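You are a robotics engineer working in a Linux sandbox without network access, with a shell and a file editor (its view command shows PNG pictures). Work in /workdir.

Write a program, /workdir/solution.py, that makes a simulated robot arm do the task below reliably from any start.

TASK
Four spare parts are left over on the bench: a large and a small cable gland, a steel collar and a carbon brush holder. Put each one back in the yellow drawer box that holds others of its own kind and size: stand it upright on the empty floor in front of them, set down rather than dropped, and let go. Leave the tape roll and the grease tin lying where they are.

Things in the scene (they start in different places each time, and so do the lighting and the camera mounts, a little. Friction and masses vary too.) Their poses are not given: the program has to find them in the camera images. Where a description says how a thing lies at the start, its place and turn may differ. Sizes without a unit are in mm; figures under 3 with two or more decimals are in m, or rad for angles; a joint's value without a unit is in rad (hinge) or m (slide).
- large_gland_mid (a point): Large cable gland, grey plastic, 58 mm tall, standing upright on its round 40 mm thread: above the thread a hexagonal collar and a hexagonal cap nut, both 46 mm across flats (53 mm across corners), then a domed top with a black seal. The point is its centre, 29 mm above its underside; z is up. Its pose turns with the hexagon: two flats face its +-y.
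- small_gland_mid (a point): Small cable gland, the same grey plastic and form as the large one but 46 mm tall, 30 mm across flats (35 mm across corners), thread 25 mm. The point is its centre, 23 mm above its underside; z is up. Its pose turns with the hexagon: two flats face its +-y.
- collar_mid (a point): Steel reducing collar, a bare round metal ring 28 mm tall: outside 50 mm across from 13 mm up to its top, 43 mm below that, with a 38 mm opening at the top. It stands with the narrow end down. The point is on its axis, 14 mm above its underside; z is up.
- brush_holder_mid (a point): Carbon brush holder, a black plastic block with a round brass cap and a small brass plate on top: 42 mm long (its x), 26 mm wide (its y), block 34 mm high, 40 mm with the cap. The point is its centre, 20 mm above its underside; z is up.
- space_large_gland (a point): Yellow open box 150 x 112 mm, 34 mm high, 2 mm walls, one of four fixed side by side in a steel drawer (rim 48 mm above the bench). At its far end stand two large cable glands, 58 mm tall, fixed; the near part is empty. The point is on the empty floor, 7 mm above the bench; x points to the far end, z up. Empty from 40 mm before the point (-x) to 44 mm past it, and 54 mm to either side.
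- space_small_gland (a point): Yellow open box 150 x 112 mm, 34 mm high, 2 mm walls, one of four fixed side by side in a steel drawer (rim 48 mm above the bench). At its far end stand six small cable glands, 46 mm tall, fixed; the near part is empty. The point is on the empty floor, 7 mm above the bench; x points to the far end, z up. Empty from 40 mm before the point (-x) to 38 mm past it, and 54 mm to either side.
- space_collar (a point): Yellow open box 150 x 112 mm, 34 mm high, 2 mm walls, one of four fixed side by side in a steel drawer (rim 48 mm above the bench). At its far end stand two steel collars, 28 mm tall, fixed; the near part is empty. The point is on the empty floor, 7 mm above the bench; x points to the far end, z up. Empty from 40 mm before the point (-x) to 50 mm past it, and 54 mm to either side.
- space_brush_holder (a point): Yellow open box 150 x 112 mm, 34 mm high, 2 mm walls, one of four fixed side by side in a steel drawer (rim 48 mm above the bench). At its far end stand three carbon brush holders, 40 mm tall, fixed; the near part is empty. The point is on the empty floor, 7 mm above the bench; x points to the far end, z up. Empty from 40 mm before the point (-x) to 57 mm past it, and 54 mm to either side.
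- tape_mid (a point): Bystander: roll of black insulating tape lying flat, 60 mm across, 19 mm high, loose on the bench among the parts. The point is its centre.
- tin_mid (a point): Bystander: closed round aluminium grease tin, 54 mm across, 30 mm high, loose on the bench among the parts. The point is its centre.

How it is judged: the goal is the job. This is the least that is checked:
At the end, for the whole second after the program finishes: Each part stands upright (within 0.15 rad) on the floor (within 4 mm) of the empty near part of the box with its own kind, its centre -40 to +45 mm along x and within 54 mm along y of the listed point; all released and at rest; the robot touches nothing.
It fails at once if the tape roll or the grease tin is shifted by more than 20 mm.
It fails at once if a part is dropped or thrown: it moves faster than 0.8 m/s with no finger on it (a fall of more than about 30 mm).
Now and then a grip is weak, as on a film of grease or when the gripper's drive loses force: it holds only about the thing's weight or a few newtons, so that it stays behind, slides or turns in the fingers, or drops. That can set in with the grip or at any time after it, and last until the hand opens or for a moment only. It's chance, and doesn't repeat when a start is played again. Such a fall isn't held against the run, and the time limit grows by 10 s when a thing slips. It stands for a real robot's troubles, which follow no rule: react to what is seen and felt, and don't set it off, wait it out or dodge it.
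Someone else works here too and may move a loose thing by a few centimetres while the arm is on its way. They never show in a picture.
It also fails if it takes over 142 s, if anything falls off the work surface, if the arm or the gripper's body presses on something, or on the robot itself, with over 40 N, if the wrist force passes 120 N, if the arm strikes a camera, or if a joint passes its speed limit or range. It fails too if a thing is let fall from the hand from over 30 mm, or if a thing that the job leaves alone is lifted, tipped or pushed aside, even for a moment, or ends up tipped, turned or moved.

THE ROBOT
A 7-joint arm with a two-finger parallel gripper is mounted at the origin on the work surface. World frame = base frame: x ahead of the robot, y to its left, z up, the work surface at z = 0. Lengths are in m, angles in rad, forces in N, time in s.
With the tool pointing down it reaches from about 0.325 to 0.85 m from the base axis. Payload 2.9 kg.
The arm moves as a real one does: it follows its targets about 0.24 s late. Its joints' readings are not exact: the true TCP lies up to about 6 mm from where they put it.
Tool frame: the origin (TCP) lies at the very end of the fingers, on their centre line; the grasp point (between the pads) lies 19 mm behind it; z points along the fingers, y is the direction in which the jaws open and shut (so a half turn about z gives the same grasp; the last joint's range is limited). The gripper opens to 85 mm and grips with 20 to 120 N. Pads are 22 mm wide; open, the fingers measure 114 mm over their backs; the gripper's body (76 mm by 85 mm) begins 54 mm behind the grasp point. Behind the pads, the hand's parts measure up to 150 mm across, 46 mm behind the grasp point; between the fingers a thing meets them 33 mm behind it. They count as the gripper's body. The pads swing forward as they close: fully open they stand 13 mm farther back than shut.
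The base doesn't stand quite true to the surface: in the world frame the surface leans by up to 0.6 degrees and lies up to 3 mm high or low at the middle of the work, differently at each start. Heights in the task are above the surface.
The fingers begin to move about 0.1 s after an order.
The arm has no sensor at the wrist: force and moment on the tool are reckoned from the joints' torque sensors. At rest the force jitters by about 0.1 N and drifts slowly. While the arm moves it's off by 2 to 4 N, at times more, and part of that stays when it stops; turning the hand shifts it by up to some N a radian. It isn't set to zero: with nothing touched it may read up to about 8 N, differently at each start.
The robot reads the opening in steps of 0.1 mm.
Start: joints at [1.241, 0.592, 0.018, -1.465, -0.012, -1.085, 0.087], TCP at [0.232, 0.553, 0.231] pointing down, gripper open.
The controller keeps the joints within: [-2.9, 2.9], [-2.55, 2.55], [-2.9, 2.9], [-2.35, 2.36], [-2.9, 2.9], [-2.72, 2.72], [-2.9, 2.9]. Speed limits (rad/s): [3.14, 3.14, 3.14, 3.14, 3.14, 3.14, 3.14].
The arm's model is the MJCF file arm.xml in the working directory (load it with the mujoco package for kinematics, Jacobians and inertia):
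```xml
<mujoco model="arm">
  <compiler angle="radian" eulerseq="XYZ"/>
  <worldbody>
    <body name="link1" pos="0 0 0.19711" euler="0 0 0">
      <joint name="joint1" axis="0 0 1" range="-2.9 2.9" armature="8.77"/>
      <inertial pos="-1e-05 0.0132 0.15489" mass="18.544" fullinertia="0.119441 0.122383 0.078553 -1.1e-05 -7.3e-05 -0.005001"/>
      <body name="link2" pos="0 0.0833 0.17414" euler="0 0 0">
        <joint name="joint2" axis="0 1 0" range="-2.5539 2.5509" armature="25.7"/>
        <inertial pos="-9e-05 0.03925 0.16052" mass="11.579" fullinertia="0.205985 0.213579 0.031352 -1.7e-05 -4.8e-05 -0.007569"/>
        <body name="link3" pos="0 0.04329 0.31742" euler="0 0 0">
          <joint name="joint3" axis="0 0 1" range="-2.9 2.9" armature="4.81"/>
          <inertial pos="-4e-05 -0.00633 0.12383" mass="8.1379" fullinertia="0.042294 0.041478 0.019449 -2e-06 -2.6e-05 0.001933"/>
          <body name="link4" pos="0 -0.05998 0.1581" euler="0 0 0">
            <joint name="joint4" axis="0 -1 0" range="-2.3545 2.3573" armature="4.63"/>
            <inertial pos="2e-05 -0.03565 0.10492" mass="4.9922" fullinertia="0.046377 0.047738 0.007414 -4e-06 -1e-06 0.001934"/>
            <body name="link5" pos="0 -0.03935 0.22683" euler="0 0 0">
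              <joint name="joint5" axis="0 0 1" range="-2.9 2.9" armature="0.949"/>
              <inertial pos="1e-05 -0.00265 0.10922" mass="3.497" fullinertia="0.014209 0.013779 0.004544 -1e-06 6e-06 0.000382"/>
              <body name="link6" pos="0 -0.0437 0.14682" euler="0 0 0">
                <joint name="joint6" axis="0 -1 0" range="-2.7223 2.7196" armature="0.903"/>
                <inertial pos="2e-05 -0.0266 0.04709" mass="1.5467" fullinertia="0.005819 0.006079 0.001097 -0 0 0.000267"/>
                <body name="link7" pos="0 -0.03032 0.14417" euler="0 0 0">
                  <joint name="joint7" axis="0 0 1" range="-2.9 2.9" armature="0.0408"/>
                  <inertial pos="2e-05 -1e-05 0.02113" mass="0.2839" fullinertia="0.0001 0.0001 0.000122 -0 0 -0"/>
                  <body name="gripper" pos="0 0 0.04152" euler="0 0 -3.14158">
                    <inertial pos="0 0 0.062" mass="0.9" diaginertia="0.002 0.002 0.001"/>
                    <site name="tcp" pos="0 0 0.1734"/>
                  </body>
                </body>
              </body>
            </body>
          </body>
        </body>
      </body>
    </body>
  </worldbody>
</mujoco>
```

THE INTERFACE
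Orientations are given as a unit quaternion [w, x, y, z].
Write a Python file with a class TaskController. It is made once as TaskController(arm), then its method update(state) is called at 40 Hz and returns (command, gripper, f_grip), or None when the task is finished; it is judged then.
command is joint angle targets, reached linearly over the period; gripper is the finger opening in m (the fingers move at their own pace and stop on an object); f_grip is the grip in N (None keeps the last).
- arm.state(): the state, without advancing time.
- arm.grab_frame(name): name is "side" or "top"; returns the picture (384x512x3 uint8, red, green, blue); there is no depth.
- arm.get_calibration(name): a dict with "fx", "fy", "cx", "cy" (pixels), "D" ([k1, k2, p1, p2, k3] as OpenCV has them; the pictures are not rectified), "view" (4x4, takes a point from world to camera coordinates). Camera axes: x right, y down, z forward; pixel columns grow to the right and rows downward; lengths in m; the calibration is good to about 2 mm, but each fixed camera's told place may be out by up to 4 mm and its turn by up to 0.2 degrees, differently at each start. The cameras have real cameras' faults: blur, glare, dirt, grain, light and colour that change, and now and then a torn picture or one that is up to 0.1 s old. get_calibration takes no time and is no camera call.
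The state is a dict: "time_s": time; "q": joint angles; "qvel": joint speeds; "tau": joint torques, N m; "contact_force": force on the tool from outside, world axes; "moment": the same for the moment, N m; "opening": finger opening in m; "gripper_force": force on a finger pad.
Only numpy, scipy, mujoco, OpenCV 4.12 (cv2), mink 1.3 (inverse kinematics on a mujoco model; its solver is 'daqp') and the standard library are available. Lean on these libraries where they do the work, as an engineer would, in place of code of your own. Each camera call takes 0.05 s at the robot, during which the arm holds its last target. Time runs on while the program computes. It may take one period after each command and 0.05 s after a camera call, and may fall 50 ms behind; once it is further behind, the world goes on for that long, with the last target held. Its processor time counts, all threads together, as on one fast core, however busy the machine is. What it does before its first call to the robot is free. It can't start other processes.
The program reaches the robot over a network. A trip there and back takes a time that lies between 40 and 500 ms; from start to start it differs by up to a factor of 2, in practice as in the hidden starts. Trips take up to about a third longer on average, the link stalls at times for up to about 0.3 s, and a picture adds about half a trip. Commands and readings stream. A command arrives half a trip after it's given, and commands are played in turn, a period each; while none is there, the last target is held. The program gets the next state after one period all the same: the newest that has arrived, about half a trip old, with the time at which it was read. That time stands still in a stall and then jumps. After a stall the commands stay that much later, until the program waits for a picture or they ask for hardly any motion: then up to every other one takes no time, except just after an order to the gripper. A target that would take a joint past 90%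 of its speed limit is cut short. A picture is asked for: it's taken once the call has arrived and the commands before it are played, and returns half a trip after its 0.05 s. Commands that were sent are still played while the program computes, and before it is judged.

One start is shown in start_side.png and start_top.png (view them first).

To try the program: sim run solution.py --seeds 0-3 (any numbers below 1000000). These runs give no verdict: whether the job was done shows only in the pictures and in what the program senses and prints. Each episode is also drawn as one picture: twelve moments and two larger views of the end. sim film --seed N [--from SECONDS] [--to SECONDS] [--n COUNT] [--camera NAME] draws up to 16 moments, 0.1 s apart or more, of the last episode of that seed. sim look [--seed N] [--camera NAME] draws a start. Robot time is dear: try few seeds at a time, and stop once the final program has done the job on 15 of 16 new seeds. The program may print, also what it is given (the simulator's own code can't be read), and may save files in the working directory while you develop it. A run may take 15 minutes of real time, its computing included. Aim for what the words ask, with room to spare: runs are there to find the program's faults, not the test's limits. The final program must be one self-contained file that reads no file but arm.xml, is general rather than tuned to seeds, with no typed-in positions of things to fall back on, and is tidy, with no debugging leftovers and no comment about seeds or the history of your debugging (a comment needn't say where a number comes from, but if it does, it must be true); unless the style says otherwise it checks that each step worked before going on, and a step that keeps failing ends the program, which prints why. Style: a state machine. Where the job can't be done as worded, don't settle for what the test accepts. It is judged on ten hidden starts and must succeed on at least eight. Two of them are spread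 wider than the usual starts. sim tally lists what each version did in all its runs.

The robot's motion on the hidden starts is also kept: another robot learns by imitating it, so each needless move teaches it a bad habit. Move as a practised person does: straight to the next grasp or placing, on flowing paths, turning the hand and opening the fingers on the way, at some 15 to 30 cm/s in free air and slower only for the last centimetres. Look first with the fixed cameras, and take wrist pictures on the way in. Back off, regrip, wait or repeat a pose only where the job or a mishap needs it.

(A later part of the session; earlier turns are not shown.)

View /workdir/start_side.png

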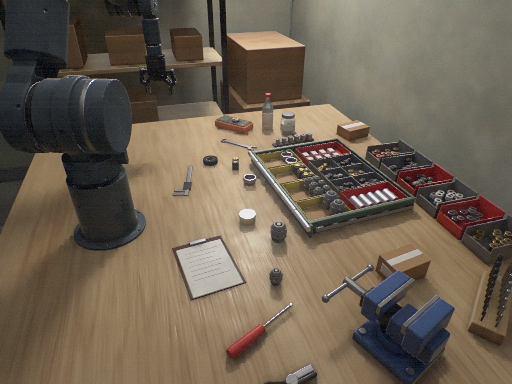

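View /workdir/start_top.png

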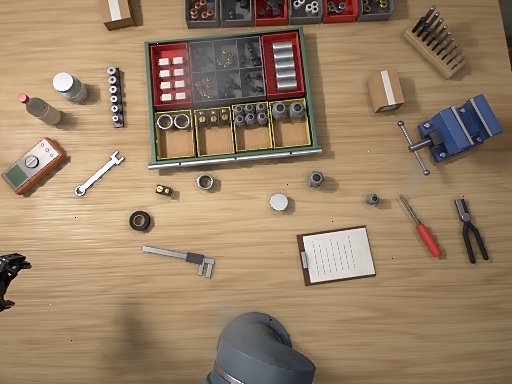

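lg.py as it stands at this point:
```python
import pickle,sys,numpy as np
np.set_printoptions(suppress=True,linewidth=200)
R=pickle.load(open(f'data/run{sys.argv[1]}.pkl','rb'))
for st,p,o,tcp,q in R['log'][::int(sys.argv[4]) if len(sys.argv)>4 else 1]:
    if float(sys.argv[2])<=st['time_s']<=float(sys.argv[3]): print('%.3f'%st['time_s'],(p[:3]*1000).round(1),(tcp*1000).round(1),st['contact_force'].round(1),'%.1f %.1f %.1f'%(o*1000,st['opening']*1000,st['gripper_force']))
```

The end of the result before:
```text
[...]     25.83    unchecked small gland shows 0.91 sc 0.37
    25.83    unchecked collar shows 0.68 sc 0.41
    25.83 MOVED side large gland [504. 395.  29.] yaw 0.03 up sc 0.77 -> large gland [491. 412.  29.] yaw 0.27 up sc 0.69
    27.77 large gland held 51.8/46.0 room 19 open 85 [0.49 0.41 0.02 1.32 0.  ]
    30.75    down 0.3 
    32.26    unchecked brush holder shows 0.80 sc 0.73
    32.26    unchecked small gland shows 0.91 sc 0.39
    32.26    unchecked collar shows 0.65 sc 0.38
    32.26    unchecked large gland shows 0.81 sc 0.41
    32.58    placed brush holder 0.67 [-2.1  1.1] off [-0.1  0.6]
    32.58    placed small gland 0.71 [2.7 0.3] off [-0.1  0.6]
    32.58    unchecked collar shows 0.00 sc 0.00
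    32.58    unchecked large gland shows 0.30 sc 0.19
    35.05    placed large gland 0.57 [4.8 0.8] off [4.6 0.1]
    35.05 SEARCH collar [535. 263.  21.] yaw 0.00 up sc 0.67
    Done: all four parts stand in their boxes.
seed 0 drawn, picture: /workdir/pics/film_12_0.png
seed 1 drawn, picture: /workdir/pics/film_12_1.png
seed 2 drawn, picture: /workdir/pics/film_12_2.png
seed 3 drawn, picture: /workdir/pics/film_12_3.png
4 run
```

```bash
cd /workdir; python3 - <<'E'
import cv2,numpy as np
ims=[]
for s in range(4):
    im=cv2.imread(f'pics/film_12_{s}.png')[675:]
    ims.append(np.hstack([cv2.resize(im[110:260,130:430],None,fx=3,fy=3,interpolation=cv2.INTER_CUBIC),cv2.resize(im[150:300,840:1080],None,fx=3,fy=3,interpolation=cv2.INTER_CUBIC)]))
cv2.imwrite('pics/b.png',np.vstack(ims))
E
python3 lg.py 1.126161 14.6 16.8 2; python3 lg.py 1.133598 22.9 24.2 2;python3 lg.py 1.126161 29.1 30.1 2
```

View /workdir/pics/b.png

```text
14.608 [617.    2.1  14.7] [614.6   0.2  32.4] [-1.1 -0.7 -2.6] 0.0 33.3 14.4
14.658 [617.    2.1  14. ] [614.9   0.7  28.7] [-0.7 -0.8 -2.8] 0.0 33.3 14.4
14.700 [617.    2.1  14. ] [615.1   1.   26.2] [-1.  -1.5 -3.4] 0.0 33.3 14.4
14.750 [617.    2.1  14. ] [615.4   1.3  23.7] [-0.9 -1.3 -3.6] 0.0 33.3 14.4
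14.808 [617.    2.1  14. ] [615.9   1.6  21.5] [-1.7 -1.2 -3.5] 0.0 33.3 14.4
14.858 [617.    2.1  14. ] [616.3   1.7  19.9] [-1.8 -1.3 -3.2] 0.0 33.3 14.4
14.900 [617.    2.1  14. ] [616.6   1.8  18.6] [-1.5 -1.4 -3.3] 0.0 33.3 14.4
14.950 [617.    2.1  14. ] [616.8   1.8  17.4] [-1.5 -1.4 -1.5] 0.0 33.3 14.4
15.008 [617.    2.1  14. ] [616.9   1.8  16.3] [-1.8 -1.2 -1.2] 0.0 33.3 14.4
15.058 [617.    2.1  13.8] [617.    1.8  15.6] [-1.9 -1.2 -1.3] 0.0 33.3 14.4
15.100 [617.    2.1  13.6] [617.    1.8  15.2] [-2.1 -1.2 -1.2] 0.0 33.3 14.4
15.158 [617.    2.1  13.3] [617.1   1.8  14.9] [-2.4 -1.3 -1.2] 0.0 33.3 14.4
15.200 [617.    2.1  12.9] [617.1   1.8  14.8] [-2.3 -1.5 -1.2] 0.0 33.3 14.4
15.258 [617.    2.1  12.5] [617.1   1.9  14.6] [-2.3 -1.5 -1.2] 0.0 33.3 14.4
15.300 [617.    2.1  12.1] [617.2   1.9  14.6] [-2.2 -1.4 -1.2] 0.0 33.3 14.4
15.342 [617.    2.1  11.7] [617.2   2.   14.5] [-2.1 -1.5 -1.2] 0.0 33.3 14.4
15.408 [617.    2.1  11.3] [617.2   2.   14.2] [-1.9 -1.5 -1. ] 0.0 33.3 14.4
15.450 [617.    2.1  10.9] [617.2   2.   14. ] [-1.9 -1.6 -0.8] 0.0 33.3 14.4
15.500 [617.    2.1  10.5] [617.2   2.   13.8] [-2.  -1.3 -0.7] 0.0 33.3 14.4
15.550 [617.    2.1  10.1] [617.2   2.   13.4] [-2.  -1.3 -0.6] 0.0 33.3 14.4
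15.608 [617.    2.1   9.7] [617.2   2.1  12.9] [-2.1 -1.2 -0.7] 0.0 33.3 14.4
15.658 [617.    2.1   9.3] [617.1   2.1  12.5] [-2.1 -1.3 -0.8] 0.0 33.3 14.4
15.708 [617.    2.1   8.9] [617.1   2.1  12.1] [-2.  -1.5 -0.7] 0.0 33.3 14.4
15.750 [617.    2.1   8.5] [617.1   2.1  11.8] [-2.3 -1.4 -0.9] 0.0 33.3 14.4
15.800 [617.    2.1   8.1] [617.1   2.1  11.4] [-2.2 -1.2 -0.8] 0.0 33.3 14.4
15.858 [617.    2.1   7.7] [617.1   2.1  10.9] [-2.3 -1.1 -0.7] 0.0 33.3 14.4
15.908 [617.    2.1   7.3] [617.1   2.1  10.5] [-2.3 -0.9 -0.6] 0.0 33.3 14.4
15.958 [617.    2.1   6.9] [617.1   2.1  10.1] [-2.3 -0.9 -0.4] 0.0 33.3 14.4
16.008 [617.    2.1   6.5] [617.1   2.1   9.7] [-2.4 -1.2 -0.3] 0.0 33.3 14.4
16.058 [617.    2.1   6.1] [617.1   2.1   9.3] [-2.5 -1.1 -0.2] 0.0 33.3 14.4
16.100 [617.    2.1   5.7] [617.1   2.1   9. ] [-2.4 -1.  -0.3] 0.0 33.3 14.4
16.150 [617.    2.1   5.3] [617.1   2.1   8.6] [-2.4 -1.1 -0.4] 0.0 33.3 14.4
16.208 [617.    2.1   4.9] [617.1   2.1   8.1] [-2.  -1.2 -0.2] 0.0 33.3 14.4
16.258 [617.    2.1   4.5] [617.1   2.1   7.7] [-2.1 -1.3 -0.5] 0.0 33.3 14.4
16.308 [617.    2.1   4.3] [617.3   2.1   7.6] [-1.9 -0.7  2.2] 0.0 33.4 13.7
16.350 [617.    2.1   6.5] [617.5   2.1   7.5] [-2.9 -0.4  9.1] 49.4 33.4 16.6
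16.667 [617.    2.1   7. ] [618.    0.2   6.6] [-0.3 -7.6  2.8] 49.4 41.9 2.4
16.717 [617.    2.1   8.3] [616.9   0.9   5.7] [-2.  -2.6 -2.8] 49.4 48.7 0.0
16.767 [617.    2.1  11.3] [617.2   3.3   5.6] [-1.7 -0.3 -3.1] 49.4 49.4 0.0
16.792 [617.    2.1  15.8] [617.6   3.6   5.9] [-1.3 -0.3 -2.7] 49.4 49.4 0.0
16.792 [617.    2.1  21.8] [617.6   3.6   5.9] [-1.3 -0.3 -2.7] 49.4 49.4 0.0
16.792 [617.    2.1  29.4] [617.6   3.6   5.9] [-1.3 -0.3 -2.7] 49.4 49.4 0.0
22.942 [538.1 261.3  45.9] [530.9 229.2  82.7] [ 2.9 -0.5  0.7] 0.0 47.7 36.2
22.983 [538.1 261.3  41.9] [532.4 236.   80.3] [ 2.8 -1.3  0.6] 0.0 47.7 36.2
23.042 [538.1 261.3  37.9] [534.2 244.   75.3] [ 3.7 -1.1  0.9] 0.0 47.7 36.2
23.092 [538.1 261.3  33.9] [534.6 248.7  69.8] [ 3.1 -0.8  0.2] 0.0 47.7 36.2
23.142 [538.1 261.3  29.9] [533.9 251.5  63.8] [ 2.2 -0.4 -0.4] 0.0 47.7 36.2
23.183 [538.1 261.3  25.9] [532.8 252.8  59. ] [ 2.3 -0.2 -0.2] 0.0 47.7 36.2
23.242 [538.1 261.3  22.9] [532.4 254.5  52.9] [ 1.8 -0.3 -0.3] 0.0 47.7 36.2
23.283 [538.1 261.3  21.3] [533.6 256.2  49. ] [ 2.9 -0.6 -0.7] 0.0 47.7 36.2
23.342 [538.1 261.3  19.8] [535.1 258.2  44.3] [ 3.  -1.3 -0.1] 0.0 47.7 36.2
23.383 [538.1 261.3  18.3] [535.8 259.2  41.1] [ 2.7 -1.6 -0.3] 0.0 47.7 36.2
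23.433 [538.1 261.3  16.9] [536.3 260.   37.2] [ 2.1 -1.5 -0.9] 0.0 47.7 36.2
23.483 [538.1 261.3  15.4] [536.7 260.6  33.4] [ 2.6 -0.9 -0.7] 0.0 47.7 36.2
23.542 [538.1 261.3  14.3] [536.9 261.1  29.2] [ 2.1 -1.1 -1.3] 0.0 47.7 36.2
23.583 [538.1 261.3  14. ] [536.9 261.4  26.5] [ 1.9 -1.3 -1.2] 0.0 47.7 36.2
23.633 [538.1 261.3  14. ] [537.  261.6  23.9] [ 2.4 -1.2 -0.9] 0.0 47.7 36.2
23.683 [538.1 261.3  14. ] [537.2 261.9  21.8] [ 2.2 -0.9 -0.9] 0.0 47.7 36.2
23.733 [538.1 261.3  20.6] [540.2 262.8  19.3] [-2.7 -1.8 21.6] 57.7 47.7 37.4
24.017 [538.1 261.3  21.8] [538.7 262.5  17. ] [ 1.8 -0.5 -0.8] 57.7 56.7 0.0
24.075 [538.1 261.3  24.8] [538.7 262.4  17.5] [ 0.8 -1.5 -0.2] 57.7 57.6 0.0
24.133 [538.1 261.3  29.2] [541.  263.4  19.6] [3.5 0.3 2.2] 57.7 57.6 0.0
24.175 [538.1 261.3  35.2] [539.4 262.6  18.2] [ 0.7 -1.2  0.3] 57.7 57.6 0.0
29.158 [465.4 295.4   9. ] [465.2 296.9   9.6] [-0.7 -4.  -0.7] 0.0 54.9 0.4
29.208 [465.4 295.4   9.4] [465.2 296.9   9.6] [-3.6 -0.1 24.8] 0.0 47.4 29.8
29.242 [465.4 295.4  10.7] [465.7 297.2  10.1] [ 0.2 -1.7  0.3] 0.0 47.1 35.4
29.300 [465.4 295.4  13.7] [465.7 297.2   9.9] [-2.4 -1.9 12.4] 0.0 47.1 36.4
29.358 [465.4 295.4  18.3] [465.7 297.2  10. ] [-1.3 -1.9  6.1] 0.0 47.1 36.0
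29.408 [465.4 295.4  24.3] [465.5 297.2   9.7] [-1.4 -1.7  1.8] 0.0 46.8 36.0
29.450 [465.4 295.4  31.9] [465.4 297.1   9.5] [-0.7 -1.8 -1.3] 0.0 46.9 29.6
29.500 [465.4 295.4  40.9] [465.  296.9   9.4] [-1.6 -2.7 -2.5] 0.0 48.0 9.5
29.550 [465.6 295.2  51.3] [465.1 297.    9.4] [-1.5 -2.3 -2.3] 0.0 48.0 7.5
29.608 [466.8 293.9  60.8] [465.2 297.    9.5] [-1.5 -2.3 -2.3] 0.0 48.0 7.2
29.658 [469.2 291.4  68.2] [465.1 297.    9.5] [-1.3 -2.5 -2.9] 0.0 48.1 7.2
29.700 [472.7 287.8  73.8] [464.6 296.7  10.5] [-0.7 -1.7 -4.2] 0.0 48.1 7.2
29.758 [477.3 283.   77.8] [463.  295.4  15.5] [-2.7 -2.5 -4.3] 0.0 48.1 7.1
29.808 [483.4 276.8  80.3] [462.3 294.9  22.7] [-2.2 -2.3 -3.5] 0.0 48.1 6.8
29.858 [490.7 269.2  81. ] [462.3 294.8  31.6] [-3.2 -2.2 -3.2] 0.0 45.5 0.0
29.900 [499.1 260.5  81. ] [462.8 294.5  39.9] [-3.4 -1.5 -3.2] 0.0 39.0 0.0
29.958 [508.5 250.7  81. ] [464.1 292.7  50.9] [-2.4 -2.1 -2.1] 0.0 29.8 0.0
30.000 [508.5 250.7  81.9] [465.3 290.6  57.6] [-4.  -2.6 -2. ] 85.0 23.2 0.0
30.050 [508.5 250.7  84.1] [468.8 288.2  64.7] [-3.2 -1.7 -1.8] 85.0 15.1 0.0
30.100 [508.5 250.8  88. ] [474.  284.7  70.7] [-2.4 -1.2 -2.4] 85.0 7.1 0.0
```

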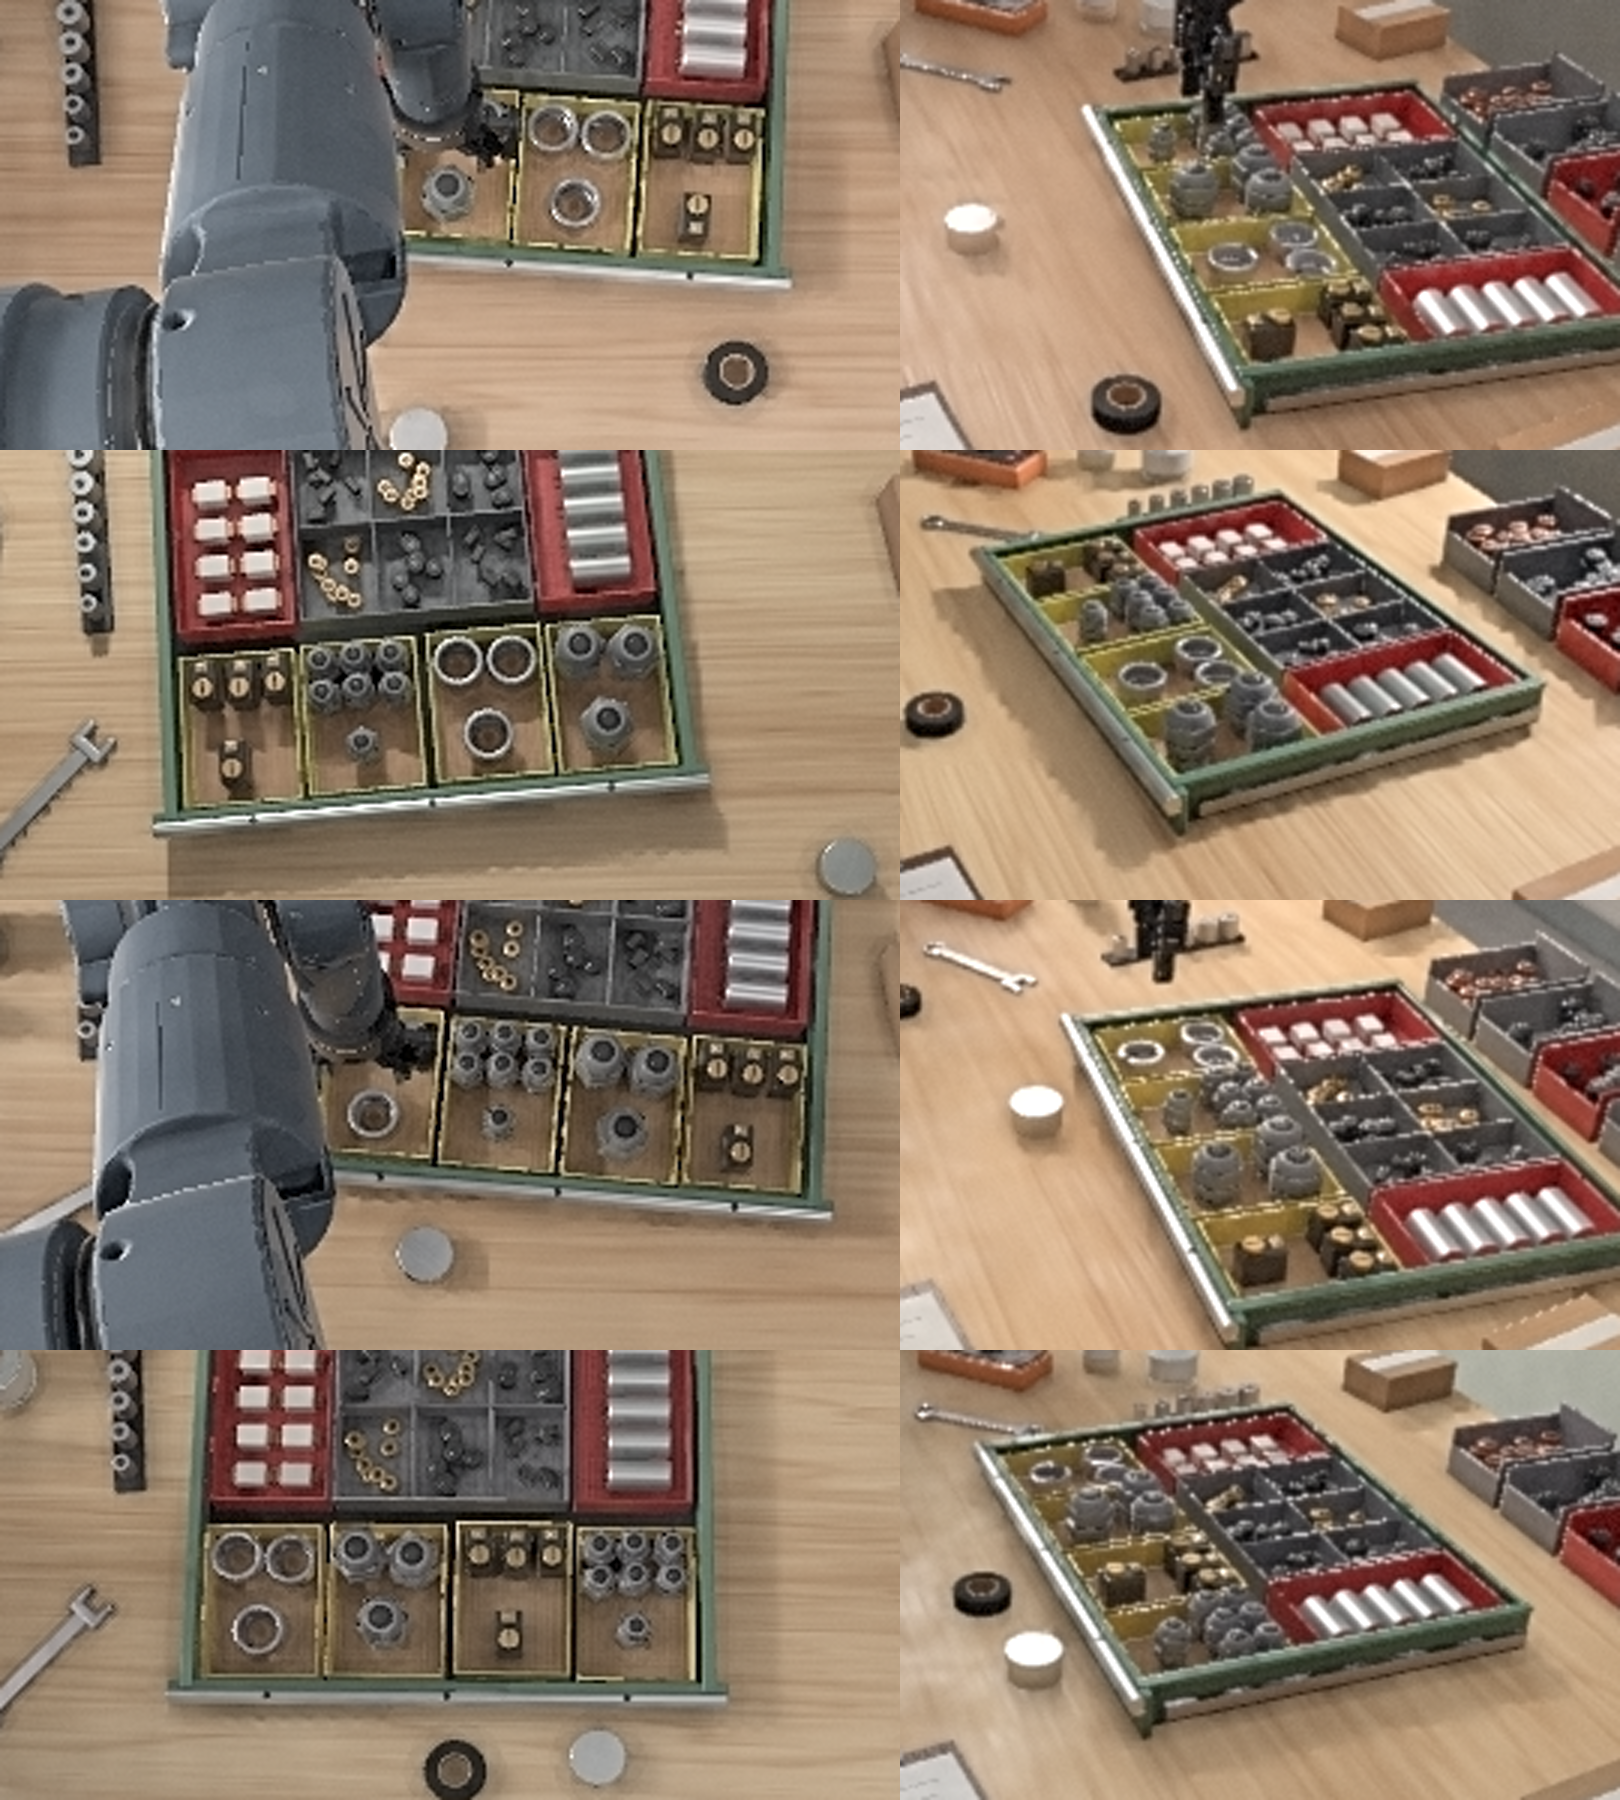

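```bash
cd /workdir; python3 lg.py 1.126161 18.7 19.6 3; python3 lg.py 1.133598 2.3 2.7 3; echo; python3 lg.py 1.126161 12.1 14.3 2; echo;python3 lg.py 1.105186 12.9 16.6 4; sim film --seed 2 --from 12 --to 17.2 --n 12 --camera side
```

```text
18.742 [ 455.3 -354.   119.7] [ 514.9 -218.6  121. ] [-2.2 -0.4 -2.9] 85.0 85.0 0.0
18.817 [ 448.3 -369.4  117.5] [ 506.  -237.9  121.1] [-2.  -0.1 -2.2] 85.0 85.0 0.0
18.892 [ 443.  -381.1  112.6] [ 496.5 -257.1  121. ] [-1.8 -0.3 -2.9] 85.0 85.0 0.0
18.958 [ 439.8 -388.1  105.5] [ 487.4 -274.   121.1] [-2.6  0.  -2.5] 85.0 85.0 0.0
18.967 [ 438.6 -390.7   96.8] [ 486.3 -276.1  121.2] [-2.5  0.1 -3. ] 85.0 85.0 0.0
18.967 [ 438.9 -391.    92. ] [ 436.3 -382.1  106.9] [-2.5  0.1 -3. ] 85.0 85.0 0.0
19.592 [ 441.  -392.2   92. ] [ 436.7 -384.6   99.8] [-3.7 -1.3 -3.2] 85.0 85.0 0.0
2.317 [314.1 285.3 198.6] [279.2 391.8 209.9] [ 0.3 -0.   0.6] 74.0 74.0 0.0
2.392 [320.5 265.3 196.5] [285.7 372.4 208. ] [ 0.4 -0.4  0.8] 74.0 74.0 0.0
2.458 [326.9 245.4 194.5] [291.5 355.  206.4] [ 1.6  0.1 -0.5] 74.0 74.0 0.0
2.550 [333.3 225.5 192.5] [299.6 330.8 204.1] [ 1.2 -0.1  0.9] 74.0 74.0 0.0
2.625 [339.7 205.6 190.5] [306.2 311.1 202.2] [0.4 0.8 0.8] 74.0 74.0 0.0
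2.692 [346.1 185.6 188.5] [312.1 293.5 200.5] [ 0.2 -0.4 -0.5] 74.0 74.0 0.0

12.158 [ 451.7 -163.6    9. ] [ 452.2 -163.7    9.9] [ 0.4 -1.8 -2. ] 0.0 56.9 0.0
12.200 [ 451.7 -163.6    9. ] [ 452.2 -163.7    9.8] [ 0.4 -1.7 -2. ] 0.0 50.5 0.0
12.258 [ 451.7 -163.6    9. ] [ 452.2 -163.7    9.7] [ 0.5 -1.9 -1.8] 0.0 41.6 0.2
12.308 [ 451.7 -163.6    9. ] [ 452.  -163.6    9.6] [ 0.6 -1.7 -1.7] 0.0 33.8 0.2
12.358 [ 451.7 -163.6    9.9] [ 452.4 -163.8    9.8] [ 1.1 -1.9 -1.5] 0.0 32.7 34.7
12.408 [ 451.7 -163.6   12. ] [ 452.3 -163.8    9.7] [ 0.6 -1.   4.5] 0.0 32.7 35.4
12.458 [ 451.7 -163.6   15.7] [ 452.3 -163.8    9.7] [ 1.1 -1.2  5.1] 0.0 32.7 35.4
12.508 [ 451.7 -163.6   20.9] [ 452.3 -163.8    9.7] [ 1.1 -1.   4.9] 0.0 32.7 35.4
12.542 [ 451.7 -163.6   27.6] [ 452.3 -163.8    9.7] [ 1.  -0.9  5.7] 0.0 32.7 35.4
12.608 [ 451.7 -163.6   35.8] [ 452.3 -163.8    9.7] [ 1.  -1.1  5.1] 0.0 32.7 35.4
12.658 [ 451.7 -163.6   45.4] [ 452.3 -163.8    9.7] [ 1.  -1.   5.3] 0.0 32.7 35.4
12.708 [ 452.3 -163.    55.7] [ 452.3 -163.8    9.7] [ 1.1 -1.1  5.4] 0.0 32.7 35.4
12.758 [ 454.1 -161.2   64.2] [ 452.3 -163.8    9.7] [ 0.9 -1.3  5. ] 0.0 32.7 35.4
12.800 [ 457.  -158.3   70.8] [ 452.3 -163.7    9.8] [ 1.1 -2.  -3.1] 0.0 32.7 34.7
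12.858 [ 460.9 -154.3   75.7] [ 450.8 -163.3   12.3] [ 0.5 -2.3 -4. ] 0.0 32.7 34.7
12.908 [ 466.2 -149.1   79. ] [ 449.1 -162.9   17.7] [ 0.1 -2.3 -4.1] 0.0 32.7 34.7
12.958 [ 472.9 -142.4   80.8] [ 448.2 -162.7   25.3] [ 0.3 -1.5 -3.7] 0.0 32.7 34.7
13.000 [ 480.7 -134.5   81. ] [ 448.3 -162.8   32.8] [-0.1 -1.8 -3.5] 0.0 32.7 34.7
13.050 [ 489.6 -125.6   81. ] [ 448.6 -162.9   41.9] [ 1.1 -1.4 -3.2] 0.0 32.7 34.7
13.100 [ 499.4 -115.8   81. ] [ 447.9 -162.7   50. ] [-0.7 -1.8 -3. ] 0.0 32.7 34.7
13.142 [ 509.2 -105.9   81. ] [ 448.5 -162.4   56.2] [-2.  -2.9 -2.8] 0.0 32.7 34.7
13.200 [519.  -96.1  81. ] [ 452.1 -160.1   63.9] [-2.2 -2.6 -2.8] 0.0 32.7 34.7
13.250 [528.8 -86.3  81. ] [ 456.7 -156.5   68.9] [-1.6 -2.3 -1.9] 0.0 32.7 34.7
13.300 [538.5 -76.6  81. ] [ 462.1 -151.6   72.4] [-1.5 -2.1 -2.1] 0.0 32.7 34.7
13.350 [548.3 -66.8  81. ] [ 468.5 -145.4   74.9] [-1.2 -2.7 -3.9] 0.0 32.7 34.7
13.400 [558.1 -56.9  81. ] [ 476.6 -138.4   78.2] [-2.4 -3.  -3.1] 0.0 32.7 34.8
13.458 [567.9 -47.1  81. ] [ 488.3 -129.5   82.2] [-1.5 -2.8 -1.7] 0.0 32.7 34.8
13.508 [577.7 -37.2  81. ] [ 497.7 -120.9   83.4] [-2.1 -1.9 -2.3] 0.0 32.7 34.8
13.558 [586.8 -28.2  81. ] [ 506.8 -111.9   83.8] [-1.7 -1.6 -3.2] 0.0 32.7 34.8
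13.608 [594.7 -20.2  80.9] [ 516.1 -102.5   83.9] [-0.8 -1.7 -3.4] 0.0 32.7 34.8
13.650 [601.6 -13.4  79.4] [523.9 -94.6  83.7] [ 0.3 -0.9 -3.5] 0.0 32.7 34.7
13.708 [607.   -7.9  76.3] [534.9 -83.5  83.3] [-1.4 -2.4 -4.1] 0.0 32.7 34.7
13.758 [611.1  -3.8  71.7] [544.6 -73.9  83.2] [-0.5 -2.1 -4.2] 0.0 32.7 34.7
13.808 [614.1  -0.8  65.8] [554.3 -64.1  83.1] [-0.5 -1.9 -3.6] 0.0 32.7 34.7
13.858 [615.7   0.8  60.2] [563.6 -54.9  83. ] [-0.5 -2.2 -3.2] 0.0 32.7 34.7
13.908 [616.4   1.5  55.7] [572.3 -46.7  83. ] [-0.7 -1.7 -3.6] 0.0 32.7 34.7
13.958 [616.8   1.9  51.8] [580.2 -39.6  82.7] [-1.5 -1.4 -3.4] 0.0 32.7 34.7
14.008 [617.    2.1  47.8] [587.6 -32.8  81.6] [-2.2 -2.3 -3.7] 0.0 32.7 34.7
14.058 [617.    2.1  43.8] [594.3 -26.2  79.4] [-1.3 -1.5 -3.4] 0.0 32.7 34.8
14.092 [617.    2.1  39.8] [598.1 -22.3  77.3] [-0.9 -1.2 -2.7] 0.0 32.7 34.8
14.150 [617.    2.1  35.8] [603.1 -16.7  72.7] [-0.2 -1.  -2.6] 0.0 32.7 34.7
14.200 [617.    2.1  31.9] [605.3 -13.5  68.1] [-0.5 -1.2 -2.8] 0.0 32.7 33.8
14.250 [617.    2.1  27.9] [606.3 -11.4  63.6] [-1.  -1.7 -3.2] 0.0 33.3 15.9
14.300 [617.    2.1  24.3] [607.4  -9.4  59.3] [-1.1 -1.2 -2.7] 0.0 33.3 14.8

12.925 [513.2 177.1   9. ] [513.  178.8  10.1] [ 7.6 -1.8 -3.4] 0.0 58.0 0.0
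13.025 [513.2 177.1   9. ] [513.2 178.7   9.9] [ 7.6 -1.9 -3.2] 0.0 42.9 0.0
13.125 [513.2 177.1   9.9] [513.9 178.1  10. ] [ 9.4 -1.4 -3.1] 0.0 32.8 34.7
13.217 [513.2 177.1  15.7] [513.8 178.    9.9] [ 7.2 -0.5  3.2] 0.0 32.8 35.3
13.325 [513.2 177.1  27.6] [513.6 177.9   9.6] [ 7.7 -1.2  0.4] 0.0 32.8 35.5
13.425 [513.2 177.1  45.5] [513.5 177.8   9.6] [ 7.1 -2.  -3.1] 0.0 32.8 31.2
13.525 [516.5 176.8  64.3] [513.1 177.7   9.9] [ 7.6 -1.4 -4.6] 0.0 33.1 23.2
13.625 [526.2 175.9  75.7] [510.3 176.4  18.7] [ 7.3 -3.4 -5.6] 0.0 33.1 23.0
13.725 [543.1 174.4  80.8] [509.9 176.2  36.1] [ 7.5 -2.4 -5. ] 0.0 33.1 23.0
13.825 [566.8 172.2  81. ] [511.9 174.9  53.6] [ 6.2 -2.6 -4.4] 0.0 33.1 23.0
13.925 [594.4 169.7  81. ] [521.1 174.1  67.3] [ 5.4 -2.2 -3.2] 0.0 33.1 23.0
14.017 [618.6 167.4  80.9] [534.5 172.2  75.6] [ 5.1 -1.8 -5.4] 0.0 33.1 23.0
14.125 [636.  165.8  76.4] [559.5 170.9  85.4] [ 6.6 -2.2 -2.6] 0.0 33.1 23.0
14.217 [646.1 164.9  65.9] [580.7 169.6  86.3] [ 6.2 -3.1 -3.7] 0.0 33.1 23.0
14.325 [649.4 164.6  55.7] [605.  167.   84.8] [ 7.  -3.7 -3.9] 0.0 33.1 23.0
14.425 [650.2 164.5  47.8] [623.5 164.8  80.6] [ 7.5 -4.7 -3.3] 0.0 33.1 23.0
14.525 [650.2 164.5  39.8] [635.7 163.4  72.6] [ 7.5 -4.6 -3.2] 0.0 33.1 23.0
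14.625 [650.2 164.5  31.9] [642.3 163.3  63.3] [ 7.3 -5.  -4.2] 0.0 33.1 23.0
14.717 [650.2 164.5  24.3] [644.7 163.8  54.6] [ 7.2 -3.9 -4.5] 0.0 33.1 23.0
14.825 [650.2 164.5  20.5] [644.2 163.8  44.4] [ 6.7 -4.4 -4.3] 0.0 33.1 23.0
14.925 [650.2 164.5  17.6] [647.3 164.8  35.7] [ 7.8 -4.5 -4.5] 0.0 33.1 23.0
15.025 [650.2 164.5  14.7] [647.9 165.9  28. ] [ 7.1 -3.7 -4.4] 0.0 33.1 23.0
15.125 [650.2 164.5  14. ] [648.6 165.   22.9] [ 6.4 -4.1 -3.7] 0.0 33.1 23.0
15.225 [650.2 164.5  14. ] [649.7 164.1  19.7] [ 6.6 -4.7 -3.2] 0.0 33.1 23.0
15.325 [650.2 164.5  14. ] [650.  164.3  16.9] [ 6.8 -4.5 -3.5] 0.0 33.1 23.0
15.425 [650.2 164.5  13.8] [650.4 164.2  15.7] [ 6.3 -4.3 -0.8] 0.0 33.1 23.0
15.525 [650.2 164.5  13.3] [650.6 164.1  15. ] [ 6.1 -4.2 -1. ] 0.0 33.1 23.0
15.625 [650.2 164.5  12.5] [650.7 164.1  14.8] [ 6.5 -4.  -0.9] 0.0 33.1 23.0
15.717 [650.2 164.5  11.7] [650.8 164.1  14.4] [ 6.9 -3.8 -0.9] 0.0 33.1 23.0
15.817 [650.2 164.5  10.9] [650.8 164.1  13.9] [ 6.9 -3.7 -1. ] 0.0 33.1 23.0
15.925 [650.2 164.5  10.1] [650.7 163.9  13. ] [ 6.9 -3.4 -1.2] 0.0 33.1 23.0
16.025 [650.2 164.5   9.3] [650.6 163.9  12.1] [ 7.  -3.6 -0.9] 0.0 33.1 23.0
16.117 [650.2 164.5  10.4] [650.6 163.9  11.4] [ 6.1 -3.   6. ] 49.1 33.1 25.7
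16.400 [650.2 164.5  12.1] [650.5 162.3  10.1] [ 5.7 -3.9 -4.1] 49.1 45.4 0.0
16.500 [650.2 164.5  19.5] [650.6 164.1  10.4] [ 7.3 -3.6 -3.7] 49.1 49.1 0.0
16.600 [650.2 164.5  32.9] [650.6 162.5  10.1] [ 7.2 -4.6 -3.9] 49.1 49.1 0.0
picture: /workdir/pics/part_0_2.png
```

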